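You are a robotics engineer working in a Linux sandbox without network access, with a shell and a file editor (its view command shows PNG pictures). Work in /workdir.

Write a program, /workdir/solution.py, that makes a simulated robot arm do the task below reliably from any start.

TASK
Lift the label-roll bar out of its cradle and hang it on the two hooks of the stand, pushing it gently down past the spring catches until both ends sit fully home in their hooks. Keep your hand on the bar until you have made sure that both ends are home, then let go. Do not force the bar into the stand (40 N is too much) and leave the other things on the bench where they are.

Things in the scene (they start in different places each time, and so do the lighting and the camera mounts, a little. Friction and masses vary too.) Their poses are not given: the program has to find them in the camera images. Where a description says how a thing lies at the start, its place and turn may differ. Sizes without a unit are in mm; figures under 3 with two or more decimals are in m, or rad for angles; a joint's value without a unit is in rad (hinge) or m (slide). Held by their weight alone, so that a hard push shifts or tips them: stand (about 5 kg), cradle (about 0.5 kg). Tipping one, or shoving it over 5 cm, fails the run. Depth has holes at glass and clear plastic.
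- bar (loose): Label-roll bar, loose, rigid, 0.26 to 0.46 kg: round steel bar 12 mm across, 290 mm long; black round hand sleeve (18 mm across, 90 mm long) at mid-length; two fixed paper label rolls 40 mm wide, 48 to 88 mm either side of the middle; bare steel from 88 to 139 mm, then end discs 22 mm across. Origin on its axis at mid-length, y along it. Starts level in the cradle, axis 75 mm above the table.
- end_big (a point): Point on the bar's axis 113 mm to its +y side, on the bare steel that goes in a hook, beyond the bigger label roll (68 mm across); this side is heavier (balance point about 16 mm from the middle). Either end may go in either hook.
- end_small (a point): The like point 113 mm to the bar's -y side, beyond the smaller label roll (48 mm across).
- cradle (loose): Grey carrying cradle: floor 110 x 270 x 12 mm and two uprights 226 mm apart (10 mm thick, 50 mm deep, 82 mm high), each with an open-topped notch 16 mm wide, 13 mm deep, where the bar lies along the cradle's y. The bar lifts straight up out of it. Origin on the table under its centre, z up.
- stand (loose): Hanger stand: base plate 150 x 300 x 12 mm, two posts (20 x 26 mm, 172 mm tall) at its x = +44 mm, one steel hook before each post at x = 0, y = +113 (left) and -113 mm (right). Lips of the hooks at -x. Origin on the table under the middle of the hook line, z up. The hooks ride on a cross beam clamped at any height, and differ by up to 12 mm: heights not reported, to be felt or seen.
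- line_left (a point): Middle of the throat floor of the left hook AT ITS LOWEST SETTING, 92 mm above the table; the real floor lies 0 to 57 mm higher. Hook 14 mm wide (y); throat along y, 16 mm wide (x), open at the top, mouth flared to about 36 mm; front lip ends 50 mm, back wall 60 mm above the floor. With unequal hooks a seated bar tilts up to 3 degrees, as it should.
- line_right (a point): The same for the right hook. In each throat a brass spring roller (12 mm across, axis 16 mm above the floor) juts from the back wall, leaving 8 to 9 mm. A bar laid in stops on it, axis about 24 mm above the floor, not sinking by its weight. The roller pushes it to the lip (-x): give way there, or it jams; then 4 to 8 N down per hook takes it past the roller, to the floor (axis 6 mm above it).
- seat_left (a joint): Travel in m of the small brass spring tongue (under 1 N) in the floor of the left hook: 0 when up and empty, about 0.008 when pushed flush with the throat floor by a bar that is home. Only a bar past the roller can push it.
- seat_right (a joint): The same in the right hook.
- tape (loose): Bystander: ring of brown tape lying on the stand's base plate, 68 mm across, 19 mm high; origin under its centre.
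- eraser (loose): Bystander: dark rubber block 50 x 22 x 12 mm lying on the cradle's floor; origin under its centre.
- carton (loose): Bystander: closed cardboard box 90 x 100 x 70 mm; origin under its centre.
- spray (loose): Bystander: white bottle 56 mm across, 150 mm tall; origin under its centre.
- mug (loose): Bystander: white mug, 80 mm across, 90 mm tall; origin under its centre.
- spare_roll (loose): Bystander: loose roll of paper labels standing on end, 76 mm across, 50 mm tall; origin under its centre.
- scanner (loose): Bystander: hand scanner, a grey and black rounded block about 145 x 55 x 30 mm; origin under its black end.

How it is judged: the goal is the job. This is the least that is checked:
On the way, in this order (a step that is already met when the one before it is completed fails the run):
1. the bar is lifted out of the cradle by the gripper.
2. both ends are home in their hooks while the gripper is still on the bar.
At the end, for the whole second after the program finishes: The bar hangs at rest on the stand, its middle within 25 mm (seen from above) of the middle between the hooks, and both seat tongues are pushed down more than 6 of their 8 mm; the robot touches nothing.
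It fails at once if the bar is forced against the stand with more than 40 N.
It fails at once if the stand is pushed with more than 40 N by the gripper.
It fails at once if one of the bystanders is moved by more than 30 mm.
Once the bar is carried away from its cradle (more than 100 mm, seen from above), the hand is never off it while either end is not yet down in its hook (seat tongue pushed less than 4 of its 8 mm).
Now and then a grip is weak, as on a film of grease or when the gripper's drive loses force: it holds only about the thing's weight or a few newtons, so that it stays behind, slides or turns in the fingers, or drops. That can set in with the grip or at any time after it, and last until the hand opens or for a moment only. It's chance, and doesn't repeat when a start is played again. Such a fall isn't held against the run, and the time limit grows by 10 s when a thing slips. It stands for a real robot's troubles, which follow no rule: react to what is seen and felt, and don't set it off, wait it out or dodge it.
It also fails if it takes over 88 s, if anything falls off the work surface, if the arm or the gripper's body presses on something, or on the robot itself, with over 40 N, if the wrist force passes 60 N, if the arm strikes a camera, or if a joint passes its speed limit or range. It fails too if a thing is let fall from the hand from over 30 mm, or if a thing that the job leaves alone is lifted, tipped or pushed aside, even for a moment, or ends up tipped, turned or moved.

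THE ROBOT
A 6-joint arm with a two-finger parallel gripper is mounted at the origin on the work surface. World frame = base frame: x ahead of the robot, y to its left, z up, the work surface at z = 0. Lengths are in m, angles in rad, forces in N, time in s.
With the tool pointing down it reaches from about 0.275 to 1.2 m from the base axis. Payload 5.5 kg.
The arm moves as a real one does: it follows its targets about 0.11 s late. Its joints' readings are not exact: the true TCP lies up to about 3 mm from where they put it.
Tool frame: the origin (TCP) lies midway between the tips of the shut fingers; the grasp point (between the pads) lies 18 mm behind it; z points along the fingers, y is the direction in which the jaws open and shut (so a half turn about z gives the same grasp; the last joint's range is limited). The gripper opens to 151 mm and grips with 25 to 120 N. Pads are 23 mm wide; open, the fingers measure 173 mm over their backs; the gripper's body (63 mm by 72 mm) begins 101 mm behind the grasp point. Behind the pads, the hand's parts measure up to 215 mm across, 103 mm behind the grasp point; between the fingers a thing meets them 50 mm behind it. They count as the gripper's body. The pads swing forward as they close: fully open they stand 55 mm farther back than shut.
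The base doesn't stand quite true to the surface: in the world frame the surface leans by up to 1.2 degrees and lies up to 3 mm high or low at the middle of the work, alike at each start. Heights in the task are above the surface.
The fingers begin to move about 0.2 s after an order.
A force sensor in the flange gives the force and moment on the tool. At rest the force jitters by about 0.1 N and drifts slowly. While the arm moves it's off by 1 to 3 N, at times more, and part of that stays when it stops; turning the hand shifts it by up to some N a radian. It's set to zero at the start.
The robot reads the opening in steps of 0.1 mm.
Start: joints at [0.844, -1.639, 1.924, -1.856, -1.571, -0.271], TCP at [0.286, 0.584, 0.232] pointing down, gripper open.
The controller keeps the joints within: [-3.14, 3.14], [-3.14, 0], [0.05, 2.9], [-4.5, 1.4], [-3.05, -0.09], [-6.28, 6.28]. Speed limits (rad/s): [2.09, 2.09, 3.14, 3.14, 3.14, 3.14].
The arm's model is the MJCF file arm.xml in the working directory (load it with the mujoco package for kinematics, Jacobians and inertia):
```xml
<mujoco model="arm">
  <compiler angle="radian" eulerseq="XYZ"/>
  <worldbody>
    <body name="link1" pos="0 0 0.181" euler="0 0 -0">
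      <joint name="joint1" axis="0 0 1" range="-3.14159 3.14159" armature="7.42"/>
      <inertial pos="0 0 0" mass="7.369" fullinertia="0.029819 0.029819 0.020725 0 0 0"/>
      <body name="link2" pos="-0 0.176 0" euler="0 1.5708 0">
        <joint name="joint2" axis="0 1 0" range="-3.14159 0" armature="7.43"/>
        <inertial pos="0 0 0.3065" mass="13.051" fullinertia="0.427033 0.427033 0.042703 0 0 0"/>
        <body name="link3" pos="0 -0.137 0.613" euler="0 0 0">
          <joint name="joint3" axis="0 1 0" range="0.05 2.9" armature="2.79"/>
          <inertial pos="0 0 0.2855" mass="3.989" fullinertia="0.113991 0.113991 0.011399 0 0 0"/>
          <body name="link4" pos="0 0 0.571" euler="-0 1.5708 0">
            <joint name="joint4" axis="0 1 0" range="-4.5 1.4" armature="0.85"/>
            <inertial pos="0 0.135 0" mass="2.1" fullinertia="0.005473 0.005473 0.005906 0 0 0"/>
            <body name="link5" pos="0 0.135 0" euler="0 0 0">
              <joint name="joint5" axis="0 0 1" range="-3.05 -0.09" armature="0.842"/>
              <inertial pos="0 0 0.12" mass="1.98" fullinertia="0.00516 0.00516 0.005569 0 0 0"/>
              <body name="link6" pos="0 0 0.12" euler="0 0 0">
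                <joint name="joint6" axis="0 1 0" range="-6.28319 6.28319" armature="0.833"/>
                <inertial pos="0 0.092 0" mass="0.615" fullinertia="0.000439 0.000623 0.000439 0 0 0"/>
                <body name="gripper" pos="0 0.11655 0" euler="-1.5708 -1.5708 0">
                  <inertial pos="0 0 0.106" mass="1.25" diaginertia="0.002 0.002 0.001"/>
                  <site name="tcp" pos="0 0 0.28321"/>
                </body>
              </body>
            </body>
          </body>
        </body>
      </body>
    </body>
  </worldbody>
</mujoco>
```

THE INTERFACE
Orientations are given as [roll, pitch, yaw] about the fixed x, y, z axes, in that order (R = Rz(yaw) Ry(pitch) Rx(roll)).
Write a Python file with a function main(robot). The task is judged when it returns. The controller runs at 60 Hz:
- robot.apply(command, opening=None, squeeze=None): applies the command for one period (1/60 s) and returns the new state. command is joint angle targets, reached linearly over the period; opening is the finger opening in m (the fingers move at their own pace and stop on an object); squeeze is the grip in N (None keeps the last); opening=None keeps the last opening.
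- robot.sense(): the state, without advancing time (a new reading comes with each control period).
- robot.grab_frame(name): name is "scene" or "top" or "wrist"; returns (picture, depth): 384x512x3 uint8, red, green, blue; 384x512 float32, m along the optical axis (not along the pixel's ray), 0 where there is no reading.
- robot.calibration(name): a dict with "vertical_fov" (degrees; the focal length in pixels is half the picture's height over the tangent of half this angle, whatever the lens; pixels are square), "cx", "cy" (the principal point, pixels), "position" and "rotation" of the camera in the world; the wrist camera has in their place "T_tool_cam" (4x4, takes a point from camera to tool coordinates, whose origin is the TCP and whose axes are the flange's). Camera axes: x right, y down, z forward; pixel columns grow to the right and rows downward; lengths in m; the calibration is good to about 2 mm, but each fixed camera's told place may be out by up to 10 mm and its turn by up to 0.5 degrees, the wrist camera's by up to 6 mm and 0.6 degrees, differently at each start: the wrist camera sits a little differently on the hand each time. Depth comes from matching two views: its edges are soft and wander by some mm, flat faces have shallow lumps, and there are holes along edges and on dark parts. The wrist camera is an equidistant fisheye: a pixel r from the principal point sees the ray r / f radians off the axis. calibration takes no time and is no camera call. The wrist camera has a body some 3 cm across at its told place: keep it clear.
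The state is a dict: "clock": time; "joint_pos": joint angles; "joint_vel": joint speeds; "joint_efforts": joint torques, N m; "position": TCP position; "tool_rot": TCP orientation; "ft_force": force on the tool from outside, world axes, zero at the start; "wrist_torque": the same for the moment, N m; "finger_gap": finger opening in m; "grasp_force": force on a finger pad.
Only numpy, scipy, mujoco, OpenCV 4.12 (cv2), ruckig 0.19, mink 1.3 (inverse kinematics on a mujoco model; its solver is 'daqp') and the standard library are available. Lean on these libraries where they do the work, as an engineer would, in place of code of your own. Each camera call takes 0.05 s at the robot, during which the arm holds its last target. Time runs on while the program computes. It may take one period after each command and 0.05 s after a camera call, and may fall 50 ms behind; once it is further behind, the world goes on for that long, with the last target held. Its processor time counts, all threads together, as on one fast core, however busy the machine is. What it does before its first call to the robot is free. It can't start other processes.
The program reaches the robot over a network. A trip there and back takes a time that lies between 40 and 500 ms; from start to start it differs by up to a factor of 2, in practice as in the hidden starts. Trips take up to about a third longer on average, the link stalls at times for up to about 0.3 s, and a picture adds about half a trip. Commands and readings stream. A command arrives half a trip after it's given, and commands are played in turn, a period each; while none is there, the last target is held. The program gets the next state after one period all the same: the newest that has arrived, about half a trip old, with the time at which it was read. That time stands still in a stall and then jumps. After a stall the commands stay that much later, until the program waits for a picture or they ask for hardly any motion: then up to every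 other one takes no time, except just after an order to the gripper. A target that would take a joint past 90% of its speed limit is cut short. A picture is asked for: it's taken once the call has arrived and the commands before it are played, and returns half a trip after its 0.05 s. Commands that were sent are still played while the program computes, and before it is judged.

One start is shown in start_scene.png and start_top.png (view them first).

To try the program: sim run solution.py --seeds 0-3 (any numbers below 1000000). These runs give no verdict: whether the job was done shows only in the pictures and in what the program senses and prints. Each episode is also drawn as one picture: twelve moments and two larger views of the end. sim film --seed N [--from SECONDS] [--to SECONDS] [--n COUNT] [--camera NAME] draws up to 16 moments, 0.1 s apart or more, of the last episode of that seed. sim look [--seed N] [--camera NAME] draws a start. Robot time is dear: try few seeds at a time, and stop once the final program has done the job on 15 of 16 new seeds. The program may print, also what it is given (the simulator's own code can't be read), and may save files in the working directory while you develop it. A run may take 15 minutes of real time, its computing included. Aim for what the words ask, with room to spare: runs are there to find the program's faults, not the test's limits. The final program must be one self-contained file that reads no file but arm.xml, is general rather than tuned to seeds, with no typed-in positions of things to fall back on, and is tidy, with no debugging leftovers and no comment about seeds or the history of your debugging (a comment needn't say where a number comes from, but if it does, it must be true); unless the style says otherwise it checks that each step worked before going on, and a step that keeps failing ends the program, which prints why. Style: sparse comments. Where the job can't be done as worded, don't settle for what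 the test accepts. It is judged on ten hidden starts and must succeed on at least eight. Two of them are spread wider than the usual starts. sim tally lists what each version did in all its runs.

```bash
cd /workdir; ls -la; sim --help; nproc; python3 -V
```

View /workdir/start_scene.png

View /workdir/start_top.png

```text
total 544
drwxr-xr-x  3 agent agent   4096 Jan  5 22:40 .
drwxr-xr-x 23 root  root    4096 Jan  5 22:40 ..
-rw-r--r--  1 agent agent   1917 Jan  1  1970 arm.xml
drwxr-xr-x  2 agent agent   4096 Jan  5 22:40 pics
-rw-r--r--  1 agent agent 301178 Jan  1  1970 start_scene.png
-rw-r--r--  1 agent agent 235851 Jan  1  1970 start_top.png
usage: sim [-h] {run,look,film,tally} ...

positional arguments:
  {run,look,film,tally}

options:
  -h, --help            show this help message and exit
4
Python 3.13.15
```

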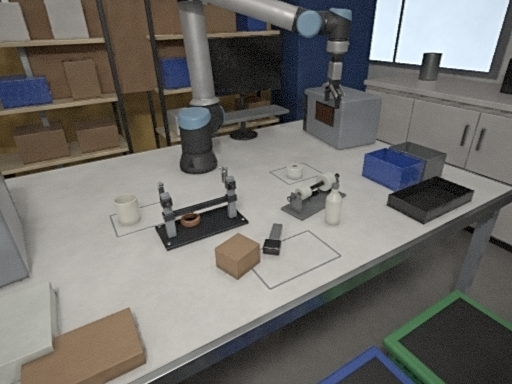

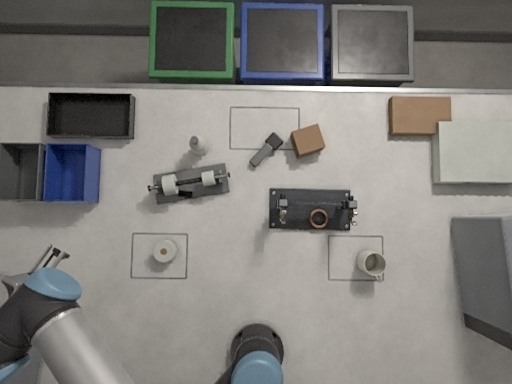

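```bash
cd /workdir; ls -la . pics; for c in run look film tally; do sim $c --help; done; sim tally; python3 -c "import matplotlib; print(matplotlib.__version__)"
```

```text
.:
total 544
drwxr-xr-x  3 agent agent   4096 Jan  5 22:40 .
drwxr-xr-x 23 root  root    4096 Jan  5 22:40 ..
-rw-r--r--  1 agent agent   1917 Jan  1  1970 arm.xml
drwxr-xr-x  2 agent agent   4096 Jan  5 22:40 pics
-rw-r--r--  1 agent agent 301178 Jan  1  1970 start_scene.png
-rw-r--r--  1 agent agent 235851 Jan  1  1970 start_top.png

pics:
total 8
drwxr-xr-x 2 agent agent 4096 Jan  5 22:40 .
drwxr-xr-x 3 agent agent 4096 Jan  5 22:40 ..
usage: sim run [-h] [--seeds SEEDS] [--film] program

positional arguments:
  program

options:
  -h, --help     show this help message and exit
  --seeds SEEDS
  --film
usage: sim look [-h] [--seed SEED] [--camera CAMERA]

options:
  -h, --help       show this help message and exit
  --seed SEED
  --camera CAMERA
usage: sim film [-h] [--seed SEED] [--from START] [--to STOP] [--n N]
                [--camera CAMERA]

options:
  -h, --help       show this help message and exit
  --seed SEED
  --from START
  --to STOP
  --n N
  --camera CAMERA
usage: sim tally [-h] [program]

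positional arguments:
  program

options:
  -h, --help  show this help message and exit
no runs yet
Traceback (most recent call last):
  File "<string>", line 1, in <module>
    import matplotlib; print(matplotlib.__version__)
    ^^^^^^^^^^^^^^^^^
ModuleNotFoundError: No module named 'matplotlib'
```

```bash
cd /workdir; mkdir -p dev; cat > dev/cap.py <<'E'
import numpy as np, pickle, time
def main(robot):
    d={}
    s=robot.sense(); print(s)
    for n in ("scene","top","wrist"):
        d[n]=(*robot.grab_frame(n),robot.calibration(n)); print(n,robot.sense()['clock'],d[n][2])
    d['s']=s
    pickle.dump(d,open('/workdir/dev/cap_%d.pkl'%(int(abs(d['top'][2]['position'][0])*1e6)),'wb'))
E
time sim run dev/cap.py --seeds 0-5; ls -lt dev pics
```

```text
seed 0: ran (1.93 s)
  peaks (forces smoothed over 0.04 s; joint_speed as a share of its limit): {'wrist_N': 0.03, 'joint_speed': 0.0}
  printed:
    {'clock': 0.0, 'joint_pos': array([ 0.84399828, -1.63870055,  1.92420268, -1.85629952, -1.57079859,
           -0.27100389]), 'joint_vel': array([ 0.00072601, -0.00013371, -0.00022911, -0.00033254, -0.00029467,
           -0.00049669]), 'joint_efforts': array([-3.91220770e-01, -3.99281665e+01, -4.72270489e+01, -4.58310906e+00,
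           -1.54208733e-02,  1.93719103e-02]), 'position': array([0.28612892, 0.58365156, 0.23200937]), 'tool_rot': array([ 3.14159019e+00, -4.18482349e-07,  1.11500216e+00]), 'ft_force': array([0., 0., 0.]), 'wrist_torque': array([-4.26050118e-05, -5.99466128e-04,  3.62623295e-04]), 'grasp_force': 0.0, 'finger_gap': 0.150792}
    scene 0.1583 {'vertical_fov': 61.36450144159153, 'cx': 258.16019754442516, 'cy': 187.33747524289643, 'position': array([ 1.41973698, -0.50257055,  0.65338319]), 'rotation': array([-2.06865026e+00, -9.71578696e-04,  1.03032023e+00])}
    top 0.3833 {'vertical_fov': 58.324438864178845, 'cx': 254.74326732886746, 'cy': 188.94738472401286, 'position': array([5.00429275e-01, 9.33606520e-04, 1.24797796e+00]), 'rotation': array([-3.07524211e+00, -1.90333747e-03, -1.58097691e+00])}
    wrist 0.5833 {'vertical_fov': 65.70646984690485, 'cx': 251.4401140179422, 'cy': 198.66752892297552, 'T_tool_cam': array([[ 4.65326902e-04, -9.39181249e-01, -3.43421557e-01,
             9.20273691e-02],
           [ 9.99999281e-01,  8.16576686e-04, -8.78182915e-04,
            -1.63441208e-02],
           [ 1.10520296e-03, -3.43420901e-01,  9.39180953e-01,
            -2.24220117e-01],
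           [ 0.00000000e+00,  0.00000000e+00,  0.00000000e+00,
             1.00000000e+00]])}
seed 1: ran (1.95 s)
  peaks (forces smoothed over 0.04 s; joint_speed as a share of its limit): {'wrist_N': 0.03, 'joint_speed': 0.0}
  printed:
    {'clock': 0.0, 'joint_pos': array([ 0.84400015, -1.63869884,  1.92420007, -1.85630138, -1.57079806,
           -0.27099894]), 'joint_vel': array([ 2.49179457e-04,  2.02423570e-04, -1.27407077e-04, -7.42610671e-05,
            1.03220448e-03,  1.04958627e-04]), 'joint_efforts': array([-3.80685423e-01, -3.99918737e+01, -4.72030036e+01, -4.57589415e+00,
            3.82649101e-02,  4.51806290e-02]), 'position': array([0.28612919, 0.58365395, 0.23201026]), 'tool_rot': array([ 3.14158996e+00, -3.21454472e-06,  1.11499909e+00]), 'ft_force': array([0., 0., 0.]), 'wrist_torque': array([0.00694815, 0.00463184, 0.00261814]), 'grasp_force': 0.0, 'finger_gap': 0.150792}
    scene 0.15 {'vertical_fov': 61.36450144159153, 'cx': 258.16019754442516, 'cy': 187.33747524289643, 'position': array([ 1.42392001, -0.52281721,  0.61114324]), 'rotation': array([-2.03967827, -0.00621373,  1.01138728])}
    top 0.375 {'vertical_fov': 58.324438864178845, 'cx': 254.74326732886746, 'cy': 188.94738472401286, 'position': array([0.47812124, 0.01301664, 1.26604168]), 'rotation': array([-3.06515308,  0.00487609, -1.59083098])}
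    wrist 0.5833 {'vertical_fov': 65.70646984690485, 'cx': 251.4401140179422, 'cy': 198.66752892297552, 'T_tool_cam': array([[ 4.65326902e-04, -9.39181249e-01, -3.43421557e-01,
             9.20271589e-02],
           [ 9.99999281e-01,  8.16576686e-04, -8.78182915e-04,
            -1.63388488e-02],
           [ 1.10520296e-03, -3.43420901e-01,  9.39180953e-01,
            -2.24223481e-01],
           [ 0.00000000e+00,  0.00000000e+00,  0.00000000e+00,
             1.00000000e+00]])}
seed 2: ran (2.02 s)
  peaks (forces smoothed over 0.04 s; joint_speed as a share of its limit): {'wrist_N': 0.03, 'joint_speed': 0.0}
  printed:
    {'clock': 0.0, 'joint_pos': array([ 0.84400267, -1.63869877,  1.92420128, -1.8562997 , -1.5708001 ,
           -0.27099744]), 'joint_vel': array([ 0.00016319, -0.00022809,  0.0008999 ,  0.00020322,  0.00069809,
           -0.00100371]), 'joint_efforts': array([-3.91046241e-01, -4.00346983e+01, -4.72289475e+01, -4.58407757e+00,
           -1.10125503e-02, -3.50570361e-02]), 'position': array([0.28612744, 0.58365313, 0.23200921]), 'tool_rot': array([3.14158879e+00, 1.75637380e-07, 1.11500011e+00]), 'ft_force': array([0., 0., 0.]), 'wrist_torque': array([-0.00010666,  0.00100941,  0.00076119]), 'grasp_force': 0.0, 'finger_gap': 0.150792}
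    scene 0.2417 {'vertical_fov': 61.36450144159153, 'cx': 258.16019754442516, 'cy': 187.33747524289643, 'position': array([ 1.43761603, -0.49319127,  0.63504136]), 'rotation': array([-2.06598895,  0.02245465,  1.03953352])}
    top 0.45 {'vertical_fov': 58.324438864178845, 'cx': 254.74326732886746, 'cy': 188.94738472401286, 'position': array([0.49313566, 0.02805931, 1.27569874]), 'rotation': array([-3.06828064, -0.02473348, -1.55665486])}
    wrist 0.675 {'vertical_fov': 65.70646984690485, 'cx': 251.4401140179422, 'cy': 198.66752892297552, 'T_tool_cam': array([[ 4.65326902e-04, -9.39181249e-01, -3.43421557e-01,
             9.20254776e-02],
           [ 9.99999281e-01,  8.16576686e-04, -8.78182915e-04,
            -1.63225356e-02],
           [ 1.10520296e-03, -3.43420901e-01,  9.39180953e-01,
            -2.24232334e-01],
           [ 0.00000000e+00,  0.00000000e+00,  0.00000000e+00,
             1.00000000e+00]])}
seed 3: ran (1.88 s)
  peaks (forces smoothed over 0.04 s; joint_speed as a share of its limit): {'wrist_N': 0.03, 'joint_speed': 0.0}
  printed:
    {'clock': 0.0, 'joint_pos': array([ 0.84400085, -1.63869911,  1.92419941, -1.85629991, -1.57079555,
           -0.27099993]), 'joint_vel': array([ 4.96352782e-05,  4.25393041e-04,  5.36875189e-04,  3.40483285e-04,
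            1.44061442e-04, -8.41786385e-04]), 'joint_efforts': array([-4.31708393e-01, -4.01066480e+01, -4.72398926e+01, -4.52957250e+00,
            1.19131329e-02, -7.02827428e-03]), 'position': array([0.28612788, 0.58365465, 0.2320107 ]), 'tool_rot': array([ 3.14159253e+00, -3.37087935e-06,  1.11500078e+00]), 'ft_force': array([0., 0., 0.]), 'wrist_torque': array([-0.0054699 ,  0.00085674,  0.00416984]), 'grasp_force': 0.0, 'finger_gap': 0.150792}
    scene 0.1417 {'vertical_fov': 61.36450144159153, 'cx': 258.16019754442516, 'cy': 187.33747524289643, 'position': array([ 1.43815401, -0.50772858,  0.63660196]), 'rotation': array([-2.07005369,  0.01054704,  1.03587444])}
    top 0.3417 {'vertical_fov': 58.324438864178845, 'cx': 254.74326732886746, 'cy': 188.94738472401286, 'position': array([0.50570007, 0.01151008, 1.27566431]), 'rotation': array([-3.09987153,  0.00687419, -1.54729049])}
    wrist 0.5417 {'vertical_fov': 65.70646984690485, 'cx': 251.4401140179422, 'cy': 198.66752892297552, 'T_tool_cam': array([[ 4.65326902e-04, -9.39181249e-01, -3.43421557e-01,
             9.20249893e-02],
           [ 9.99999281e-01,  8.16576686e-04, -8.78182915e-04,
            -1.63372825e-02],
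           [ 1.10520296e-03, -3.43420901e-01,  9.39180953e-01,
            -2.24221762e-01],
           [ 0.00000000e+00,  0.00000000e+00,  0.00000000e+00,
             1.00000000e+00]])}
seed 4: ran (1.99 s)
  peaks (forces smoothed over 0.04 s; joint_speed as a share of its limit): {'wrist_N': 0.03, 'joint_speed': 0.0}
  printed:
    {'clock': 0.0, 'joint_pos': array([ 0.84400059, -1.63869876,  1.92420075, -1.85629841, -1.57079767,
           -0.27100005]), 'joint_vel': array([ 3.05840398e-04,  2.44153922e-04,  2.65284360e-04, -3.53350913e-04,
           -3.79760242e-05, -3.32671307e-04]), 'joint_efforts': array([-3.99518897e-01, -4.00723933e+01, -4.72401102e+01, -4.56481149e+00,
           -5.44607214e-02, -2.66468059e-02]), 'position': array([0.28612778, 0.58365302, 0.2320094 ]), 'tool_rot': array([3.14159133e+00, 2.71940625e-07, 1.11500064e+00]), 'ft_force': array([0., 0., 0.]), 'wrist_torque': array([ 0.00097032, -0.00181481,  0.00849245]), 'grasp_force': 0.0, 'finger_gap': 0.150792}
    scene 0.1833 {'vertical_fov': 61.36450144159153, 'cx': 258.16019754442516, 'cy': 187.33747524289643, 'position': array([ 1.43532276, -0.48385802,  0.63968896]), 'rotation': array([-2.04429861,  0.01524474,  1.04083577])}
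    top 0.4167 {'vertical_fov': 58.324438864178845, 'cx': 254.74326732886746, 'cy': 188.94738472401286, 'position': array([ 4.80010783e-01, -6.66965649e-04,  1.26766750e+00]), 'rotation': array([-3.0616671 ,  0.01563347, -1.56152797])}
    wrist 0.6417 {'vertical_fov': 65.70646984690485, 'cx': 251.4401140179422, 'cy': 198.66752892297552, 'T_tool_cam': array([[ 4.65326902e-04, -9.39181249e-01, -3.43421557e-01,
             9.20285953e-02],
           [ 9.99999281e-01,  8.16576686e-04, -8.78182915e-04,
            -1.63422558e-02],
           [ 1.10520296e-03, -3.43420901e-01,  9.39180953e-01,
            -2.24222983e-01],
           [ 0.00000000e+00,  0.00000000e+00,  0.00000000e+00,
             1.00000000e+00]])}
seed 5: ran (2.13 s)
  peaks (forces smoothed over 0.04 s; joint_speed as a share of its limit): {'wrist_N': 0.03, 'joint_speed': 0.0}
  printed:
    {'clock': 0.0, 'joint_pos': array([ 0.84400099, -1.63870074,  1.92420026, -1.85630276, -1.57079732,
           -0.2710024 ]), 'joint_vel': array([ 0.00056857,  0.00080859,  0.00012525, -0.000661  ,  0.0004928 ,
           -0.00050753]), 'joint_efforts': array([-3.94713363e-01, -4.01614354e+01, -4.72887714e+01, -4.54241928e+00,
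           -6.75000846e-02,  2.25570753e-02]), 'position': array([0.28612871, 0.58365465, 0.23201149]), 'tool_rot': array([ 3.14158985e+00, -6.39377245e-06,  1.11500340e+00]), 'ft_force': array([0., 0., 0.]), 'wrist_torque': array([-0.00817305, -0.00287455, -0.00069728]), 'grasp_force': 0.0, 'finger_gap': 0.150792}
    scene 0.1167 {'vertical_fov': 61.36450144159153, 'cx': 258.16019754442516, 'cy': 187.33747524289643, 'position': array([ 1.42784969, -0.51224736,  0.637527  ]), 'rotation': array([-2.05593879, -0.01194517,  1.03119407])}
    top 0.5167 {'vertical_fov': 58.324438864178845, 'cx': 254.74326732886746, 'cy': 188.94738472401286, 'position': array([0.4900743 , 0.02355395, 1.25643328]), 'rotation': array([-3.07901416, -0.01772333, -1.58954567])}
    wrist 0.7667 {'vertical_fov': 65.70646984690485, 'cx': 251.4401140179422, 'cy': 198.66752892297552, 'T_tool_cam': array([[ 4.65326902e-04, -9.39181249e-01, -3.43421557e-01,
             9.20251078e-02],
           [ 9.99999281e-01,  8.16576686e-04, -8.78182915e-04,
            -1.63255397e-02],
           [ 1.10520296e-03, -3.43420901e-01,  9.39180953e-01,
            -2.24229861e-01],
           [ 0.00000000e+00,  0.00000000e+00,  0.00000000e+00,
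             1.00000000e+00]])}
6 run
dev:
total 24220
-rw-r--r-- 1 agent agent 4130423 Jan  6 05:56 cap_490074.pkl
-rw-r--r-- 1 agent agent 4130423 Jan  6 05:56 cap_480010.pkl
-rw-r--r-- 1 agent agent 4130423 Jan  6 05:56 cap_493135.pkl
-rw-r--r-- 1 agent agent 4130423 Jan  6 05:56 cap_478121.pkl
-rw-r--r-- 1 agent agent 4130423 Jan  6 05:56 cap_505700.pkl
-rw-r--r-- 1 agent agent 4130423 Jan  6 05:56 cap_500429.pkl
-rw-r--r-- 1 agent agent     337 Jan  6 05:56 cap.py

pics:
total 0

real	0m10.415s
user	0m0.027s
sys	0m0.004s
```

```bash
cd /workdir; cat > dev/v1.py <<'E'
import numpy as np,pickle,glob,cv2
from scipy.spatial.transform import Rotation as Ro
rows=[]
for f in sorted(glob.glob('dev/cap_*.pkl')):
    d=pickle.load(open(f,'rb')); im,z,c=d['top']
    fl=192/np.tan(np.radians(c['vertical_fov'])/2)
    v,u=np.mgrid[:384,:512]
    P=np.dstack([(u-c['cx'])/fl*z,(v-c['cy'])/fl*z,z])@Ro.from_euler('xyz',c['rotation']).as_matrix().T+c['position']
    h=cv2.applyColorMap(np.clip((P[...,2]+.02)/.2*255,0,255).astype('u1'),cv2.COLORMAP_TURBO); h[z==0]=0
    rows.append(cv2.resize(np.vstack([im[80:300,100:420,::-1],h[80:300,100:420]]),None,fx=2,fy=2,interpolation=cv2.INTER_NEAREST))
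cv2.imwrite('dev/a.png',np.vstack([np.hstack(rows[:3]),np.hstack(rows[3:])]))
im,z,c=d['wrist']
cv2.imwrite('dev/b.png',np.hstack([im[...,::-1],cv2.applyColorMap(np.clip(z/.6*255,0,255).astype('u1'),cv2.COLORMAP_TURBO)]))
E
python3 dev/v1.py
```

View /workdir/dev/a.png

View /workdir/dev/b.png

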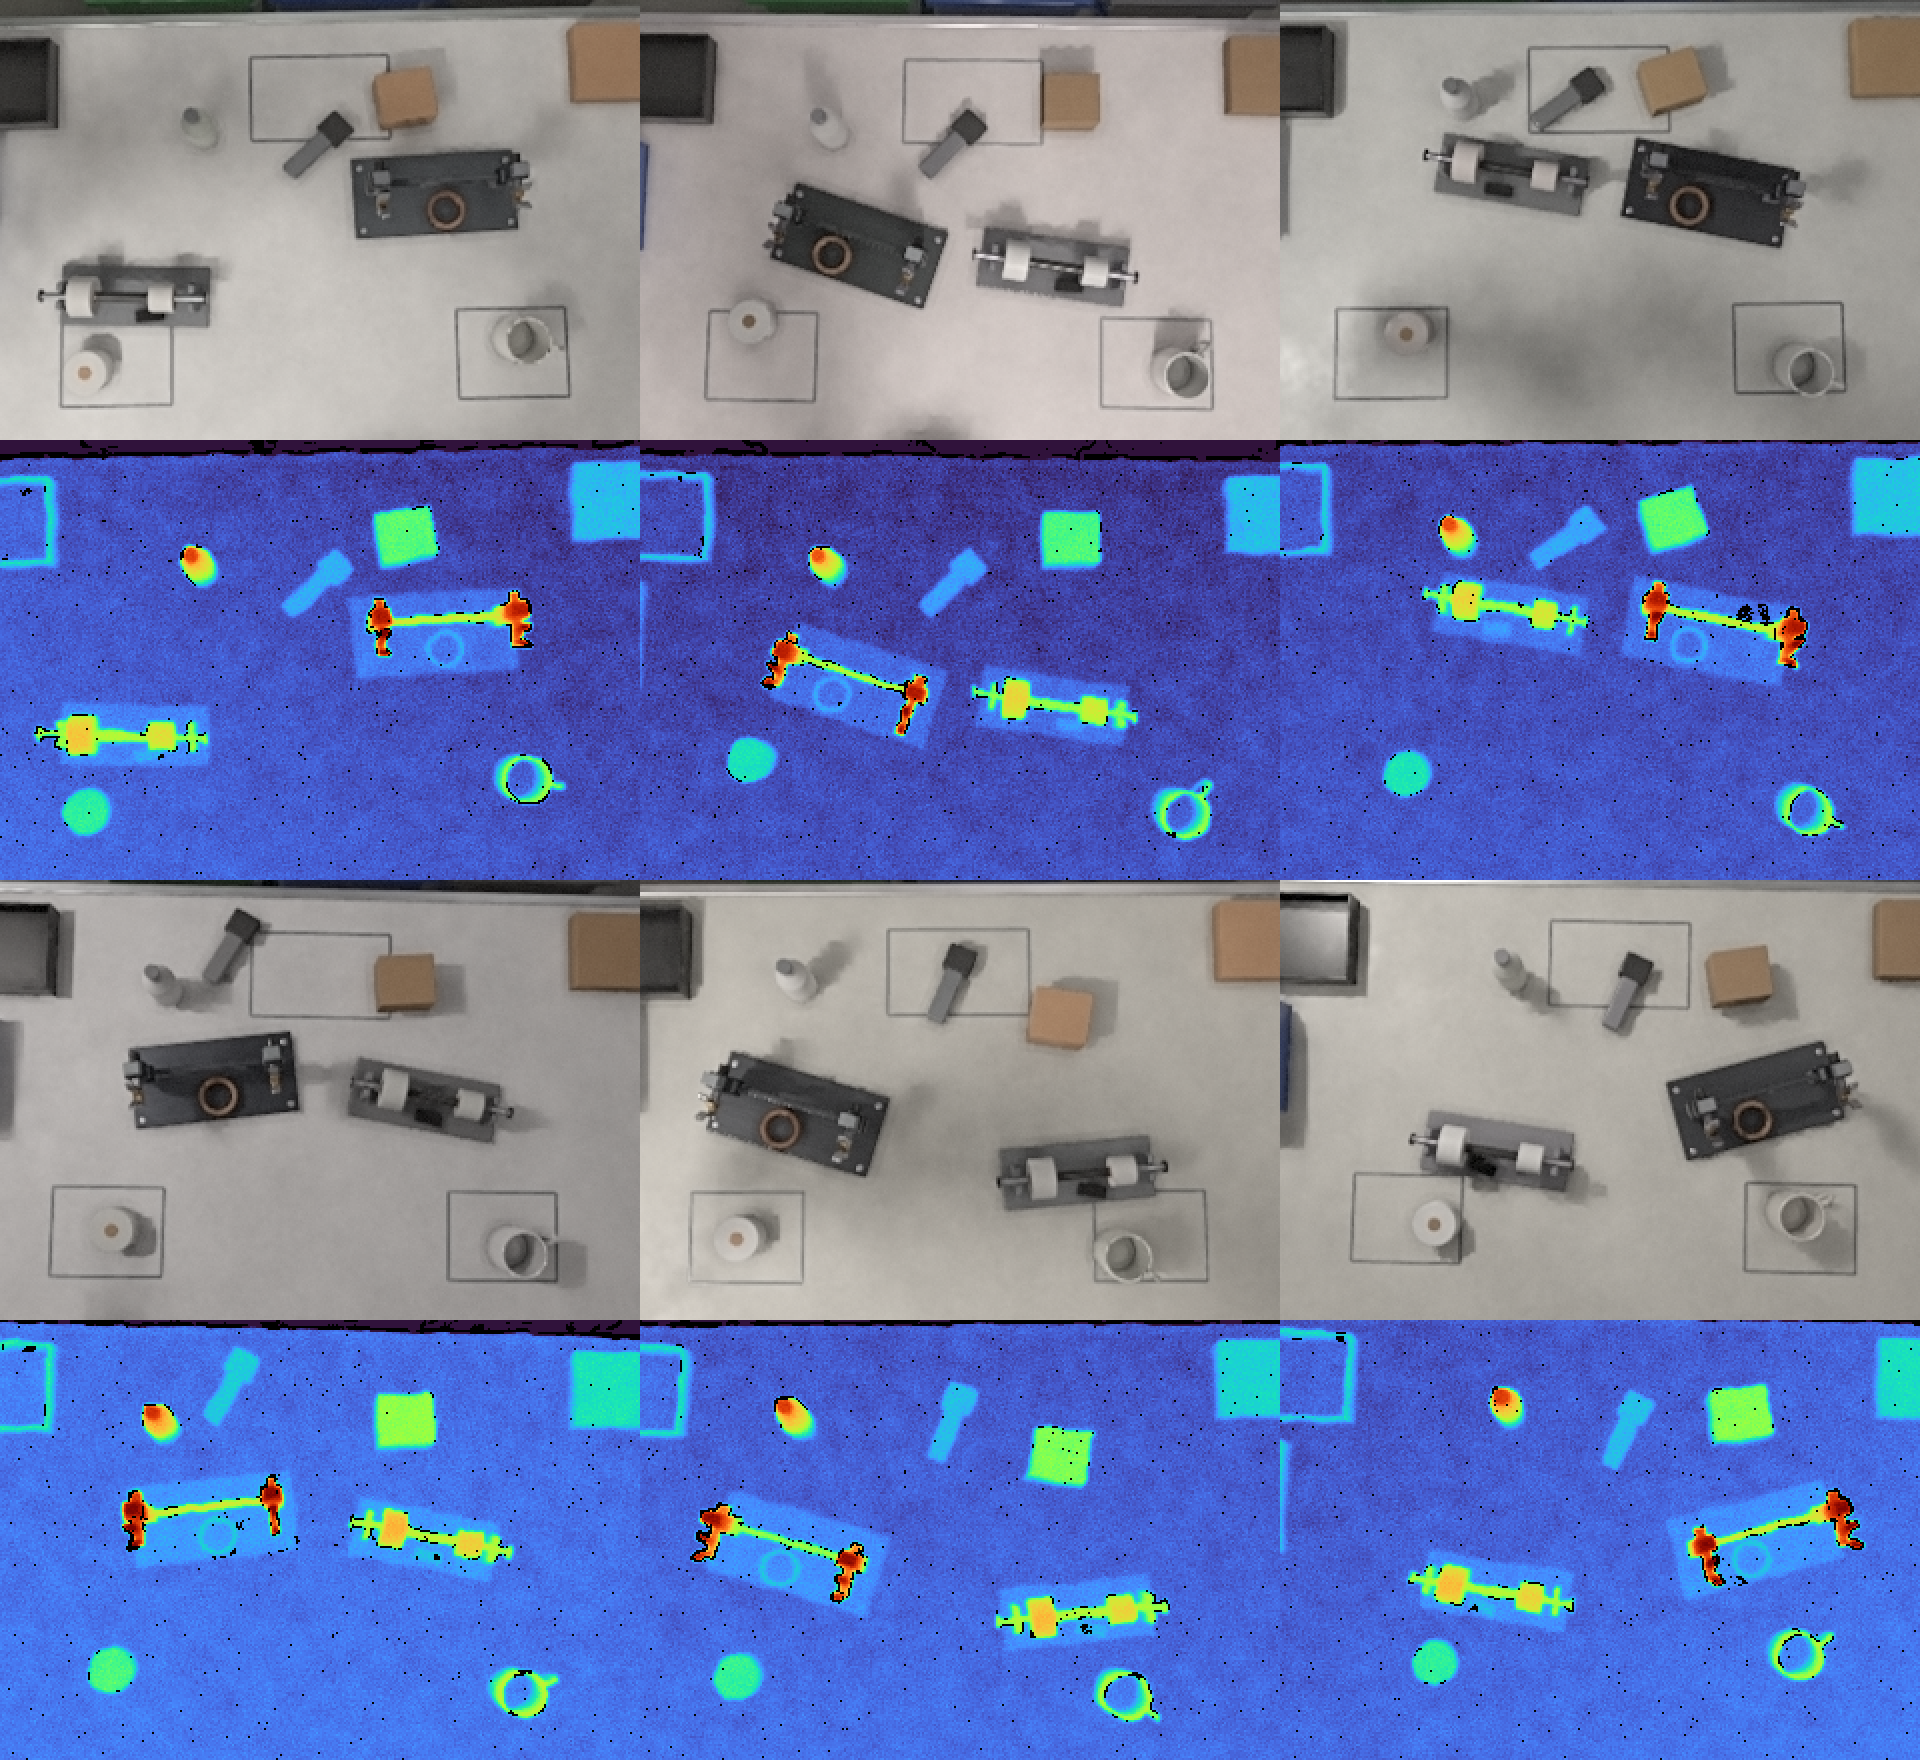

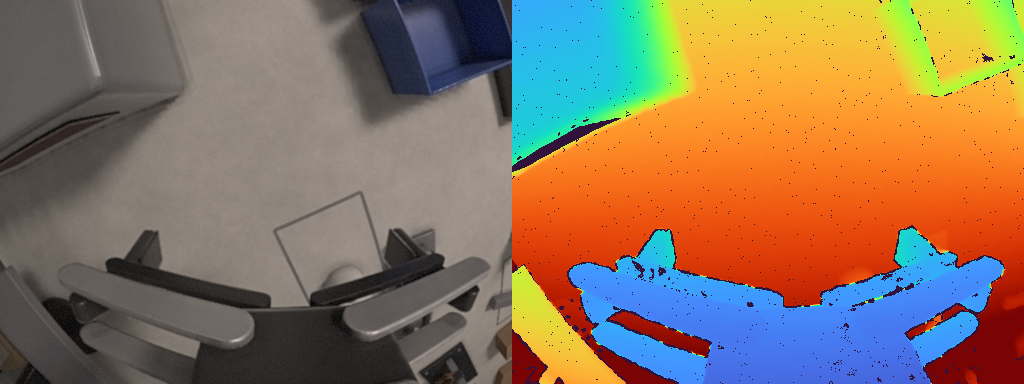

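```bash
cd /workdir; cat > dev/base.py <<'E'
import cv2
import mujoco
import numpy as np
from scipy.optimize import least_squares
from scipy.spatial.transform import Rotation, Slerp

cv2.setNumThreads(1)
DT = 1 / 60
UP = np.array([0.0, 0.0, 1.0])


class Failure(Exception):
    pass


def pose(p=(0, 0, 0), rpy=(0, 0, 0)):
    T = np.eye(4)
    T[:3, :3] = Rotation.from_euler("xyz", rpy).as_matrix()
    T[:3, 3] = p
    return T


def to_world(T, pts):
    return pts @ T[:3, :3].T + T[:3, 3]


def to_local(T, pts):
    return (pts - T[:3, 3]) @ T[:3, :3]


class Arm:
    def __init__(self, robot):
        self.model = mujoco.MjModel.from_xml_path("arm.xml")
        self.data = mujoco.MjData(self.model)
        self.robot = robot
        self.state = robot.sense()
        self.q = np.array(self.state["joint_pos"])
        self.target = self.fk(self.q)

    def fk(self, q):
        self.data.qpos[:] = q
        mujoco.mj_kinematics(self.model, self.data)
        T = np.eye(4)
        T[:3, :3] = self.data.site_xmat[0].reshape(3, 3)
        T[:3, 3] = self.data.site_xpos[0]
        return T

    def ik(self, T):
        q, J = self.q.copy(), np.zeros((6, 6))
        for _ in range(8):
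            now = self.fk(q)
            err = np.r_[T[:3, 3] - now[:3, 3], Rotation.from_matrix(T[:3, :3] @ now[:3, :3].T).as_rotvec()]
            if np.abs(err).max() < 1e-6:
                break
            mujoco.mj_comPos(self.model, self.data)
            mujoco.mj_jacSite(self.model, self.data, J[:3], J[3:], 0)
            q += np.linalg.solve(J.T @ J + 1e-6 * np.eye(6), J.T @ err)
        return q

    def step(self, T=None, **grip):
        if T is not None:
            self.q, self.target = self.ik(T), T.copy()
        self.state = self.robot.apply(self.q, **grip)

    def wait(self, t):
        for _ in range(round(t / DT)):
            self.step()

    def move(self, goal, speed=0.35, spin=1.4):
        start = self.target
        turn = Rotation.from_matrix(goal[:3, :3] @ start[:3, :3].T).as_rotvec()
        shift = goal[:3, 3] - start[:3, 3]
        d, a = np.linalg.norm(shift), np.linalg.norm(turn)
        n = int(max(d / speed, a / spin, (5.8 * d / 1.5) ** .5, (5.8 * a / 5) ** .5, 0.1) / DT) + 1
        for t in np.arange(1, n + 1) / n:
            s = t ** 3 * (10 - 15 * t + 6 * t * t)
            T = np.eye(4)
            T[:3, :3] = Rotation.from_rotvec(s * turn).as_matrix() @ start[:3, :3]
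            T[:3, 3] = start[:3, 3] + s * shift
            self.step(T)


def rays(cal, fisheye):
    f = 192 / np.tan(np.radians(cal["vertical_fov"]) / 2)
    v, u = np.mgrid[:384, :512]
    x, y = (u - cal["cx"]) / f, (v - cal["cy"]) / f
    if fisheye:
        r = np.maximum(np.hypot(x, y), 1e-9)
        x, y = x * np.tan(r) / r, y * np.tan(r) / r
    return np.dstack([x, y, np.ones_like(x)])


def fit_table(pts):
    pts = pts[np.abs(pts[:, 2]) < 0.04][::7]
    A, keep = np.c_[pts[:, :2], np.ones(len(pts))], np.ones(len(pts), bool)
    for band in (0.012, 0.008, 0.005, 0.004, 0.004):
        plane = np.linalg.lstsq(A[keep], pts[keep, 2], rcond=None)[0]
        keep = np.abs(A @ plane - pts[:, 2]) < band
    return pose((0, 0, plane[2]), (np.arctan(plane[1]), -np.arctan(plane[0]), 0))


CELL = 0.005
AREA = np.array([[0.1, -0.65], [1.05, 0.65]])
# Seen from above: (x, y, half x, half y, lowest, highest, weight) of each patch.
STAND_PLAN = [(0.044, s * 0.113, 0.010, 0.013, 0.13, 0.23, 1) for s in (1, -1)] + \
             [(0.0, s * 0.113, 0.018, 0.007, 0.09, 0.23, 1) for s in (1, -1)] + \
             [(-0.02, 0, 0.025, 0.09, 0.006, 0.04, 1), (0.075, 0, 0.012, 0.09, 0.006, 0.04, 0.5)]
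BAR_PLAN = [(0, 0.068, 0.03, 0.018, 0.06, 0.125, 1), (0, -0.068, 0.02, 0.018, 0.06, 0.125, 1),
            (0, 0, 0.006, 0.14, 0.06, 0.125, 1)] + [(s * 0.035, 0, 0.016, 0.035, 0.006, 0.04, 0.5) for s in (1, -1)]


def match_plan(pts, plan):
    shape = np.round((AREA[1] - AREA[0]) / CELL).astype(int)
    cell = np.round((pts[:, :2] - AREA[0]) / CELL).astype(int)
    inside = ((cell >= 0) & (cell < shape)).all(1)
    layers = {}
    for lo, hi in {p[4:6] for p in plan}:
        layers[lo, hi] = np.zeros(shape, np.float32)
        layers[lo, hi][tuple(cell[inside & (pts[:, 2] > lo) & (pts[:, 2] < hi)].T)] = 1
    gx, gy = np.mgrid[-30:31, -30:31] * CELL
    best = (0, None)
    for yaw in np.radians(np.arange(-180, 180, 5)):
        x, y = gx * np.cos(yaw) + gy * np.sin(yaw), gy * np.cos(yaw) - gx * np.sin(yaw)
        kernels = dict.fromkeys(layers, 0)
        for px, py, hx, hy, lo, hi, weight in plan:
            patch = (np.abs(x - px) <= hx) & (np.abs(y - py) <= hy)
            kernels[lo, hi] += patch * weight / patch.sum()
        score = sum(cv2.filter2D(layers[k], -1, kernels[k], borderType=cv2.BORDER_CONSTANT) for k in layers)
        at = np.unravel_index(score.argmax(), score.shape)
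        if score[at] > best[0]:
            best = (score[at], pose((*(AREA[0] + CELL * np.array(at)), 0), (0, 0, yaw)))
    return best[1], best[0] / sum(p[6] for p in plan)
def yaw_of(T): return np.arctan2(T[1,0],T[0,0])
E
cat > dev/t1.py <<'E'
from base import *
import pickle,glob,time
for f in sorted(glob.glob('dev/cap_*.pkl')):
    d=pickle.load(open(f,'rb')); im,z,c=d['top']
    P=to_world(pose(c['position'],c['rotation']),(rays(c,0)*z[...,None])[z>0])
    P=P[((P[:,:2]>AREA[0])&(P[:,:2]<AREA[1])).all(1)]
    tb=fit_table(P); L=to_local(tb,P); t=time.time()
    print(f,tb[:3,2].round(4),to_world(tb,np.array([.5,0,0])).round(4))
    for pl in STAND_PLAN,BAR_PLAN:
        T,s=match_plan(L,pl); print('  ',T[:2,3],np.degrees(yaw_of(T)).round(),round(s,2),time.time()-t)
E
python3 dev/t1.py
cat dev/base.py > dev/cap2.py; cat >> dev/cap2.py <<'E'
import pickle
def main(robot):
    arm=Arm(robot); im,z=robot.grab_frame('top'); c=robot.calibration('top')
    P=to_world(pose(c['position'],c['rotation']),(rays(c,0)*z[...,None])[z>0])
    P=P[((P[:,:2]>AREA[0])&(P[:,:2]<AREA[1])).all(1)]
    tb=fit_table(P); L=to_local(tb,P)
    S=tb@match_plan(L,STAND_PLAN)[0]; B=tb@match_plan(L,BAR_PLAN)[0]
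    if B[0,0]<0: B=B@pose(rpy=(0,0,np.pi))
    out=dict(S=S,B=B,cal=robot.calibration('wrist'),v=[])
    arm.step(opening=0.05)
    arm.move(pose((0,0,.1))@arm.target)
    pi=np.pi
    for F,p,y in [(S,(0,0,.25),pi/2),(S,(0.05,0,.25),pi-.01),(S,(0,0,.25),pi/2),(S,(-.06,0,.25),0),(S,(0,0,.25),-pi/2),(B,(-.06,0,.25),0),(B,(0,0,.25),pi/2),(B,(0,0,.15),pi/2)]:
        arm.move(pose(to_world(F,np.array(p)),(pi,0,yaw_of(F)+y))); arm.wait(.4)
        im,z=robot.grab_frame('wrist'); arm.step(); s=arm.state
        out['v'].append((im,z,arm.fk(s['joint_pos']))); print(s['clock'],s['ft_force'].round(2),s['wrist_torque'].round(3),(s['position']-arm.target[:3,3]).round(5),s['finger_gap'])
    pickle.dump(out,open('/workdir/dev/w_%d.pkl'%(int(abs(c['position'][0])*1e6)),'wb'))
E
```

```text
dev/cap_478121.pkl [ 0.0097 -0.0078  0.9999] [ 0.5     0.     -0.0012]
   [ 0.595 -0.21 ] 5.0 0.89 0.43215298652648926
   [0.445 0.34 ] -5.0 0.94 0.7108561992645264
dev/cap_480010.pkl [ 1.060e-02 -6.000e-04  9.999e-01] [ 0.5     0.     -0.0049]
   [0.505 0.2  ] -20.0 0.94 0.4201350212097168
   [ 0.495 -0.165] -10.0 0.97 0.6932473182678223
dev/cap_490074.pkl [ 7.8e-03 -9.0e-04  1.0e+00] [ 0.5    -0.     -0.0027]
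   [ 0.59 -0.21] -15.0 0.96 0.4131598472595215
   [0.655 0.145] -10.0 0.97 0.6864848136901855
dev/cap_493135.pkl [ 0.0036 -0.0015  1.    ] [0.5    0.     0.0083]
   [0.59  0.175] 5.0 0.94 0.406510591506958
   [ 0.59 -0.21] -10.0 0.98 0.6740357875823975
dev/cap_500429.pkl [ 0.0089 -0.0019  1.    ] [0.5    0.     0.0041]
   [0.53 0.28] -20.0 0.91 0.40908288955688477
   [ 0.45 -0.22] 5.0 0.97 0.6846408843994141
dev/cap_505700.pkl [0.0088 0.0053 0.9999] [0.5    0.     0.0045]
   [ 0.54  -0.285] 15.0 0.92 0.4243929386138916
   [0.46 0.19] -10.0 0.98 0.7073183059692383
```

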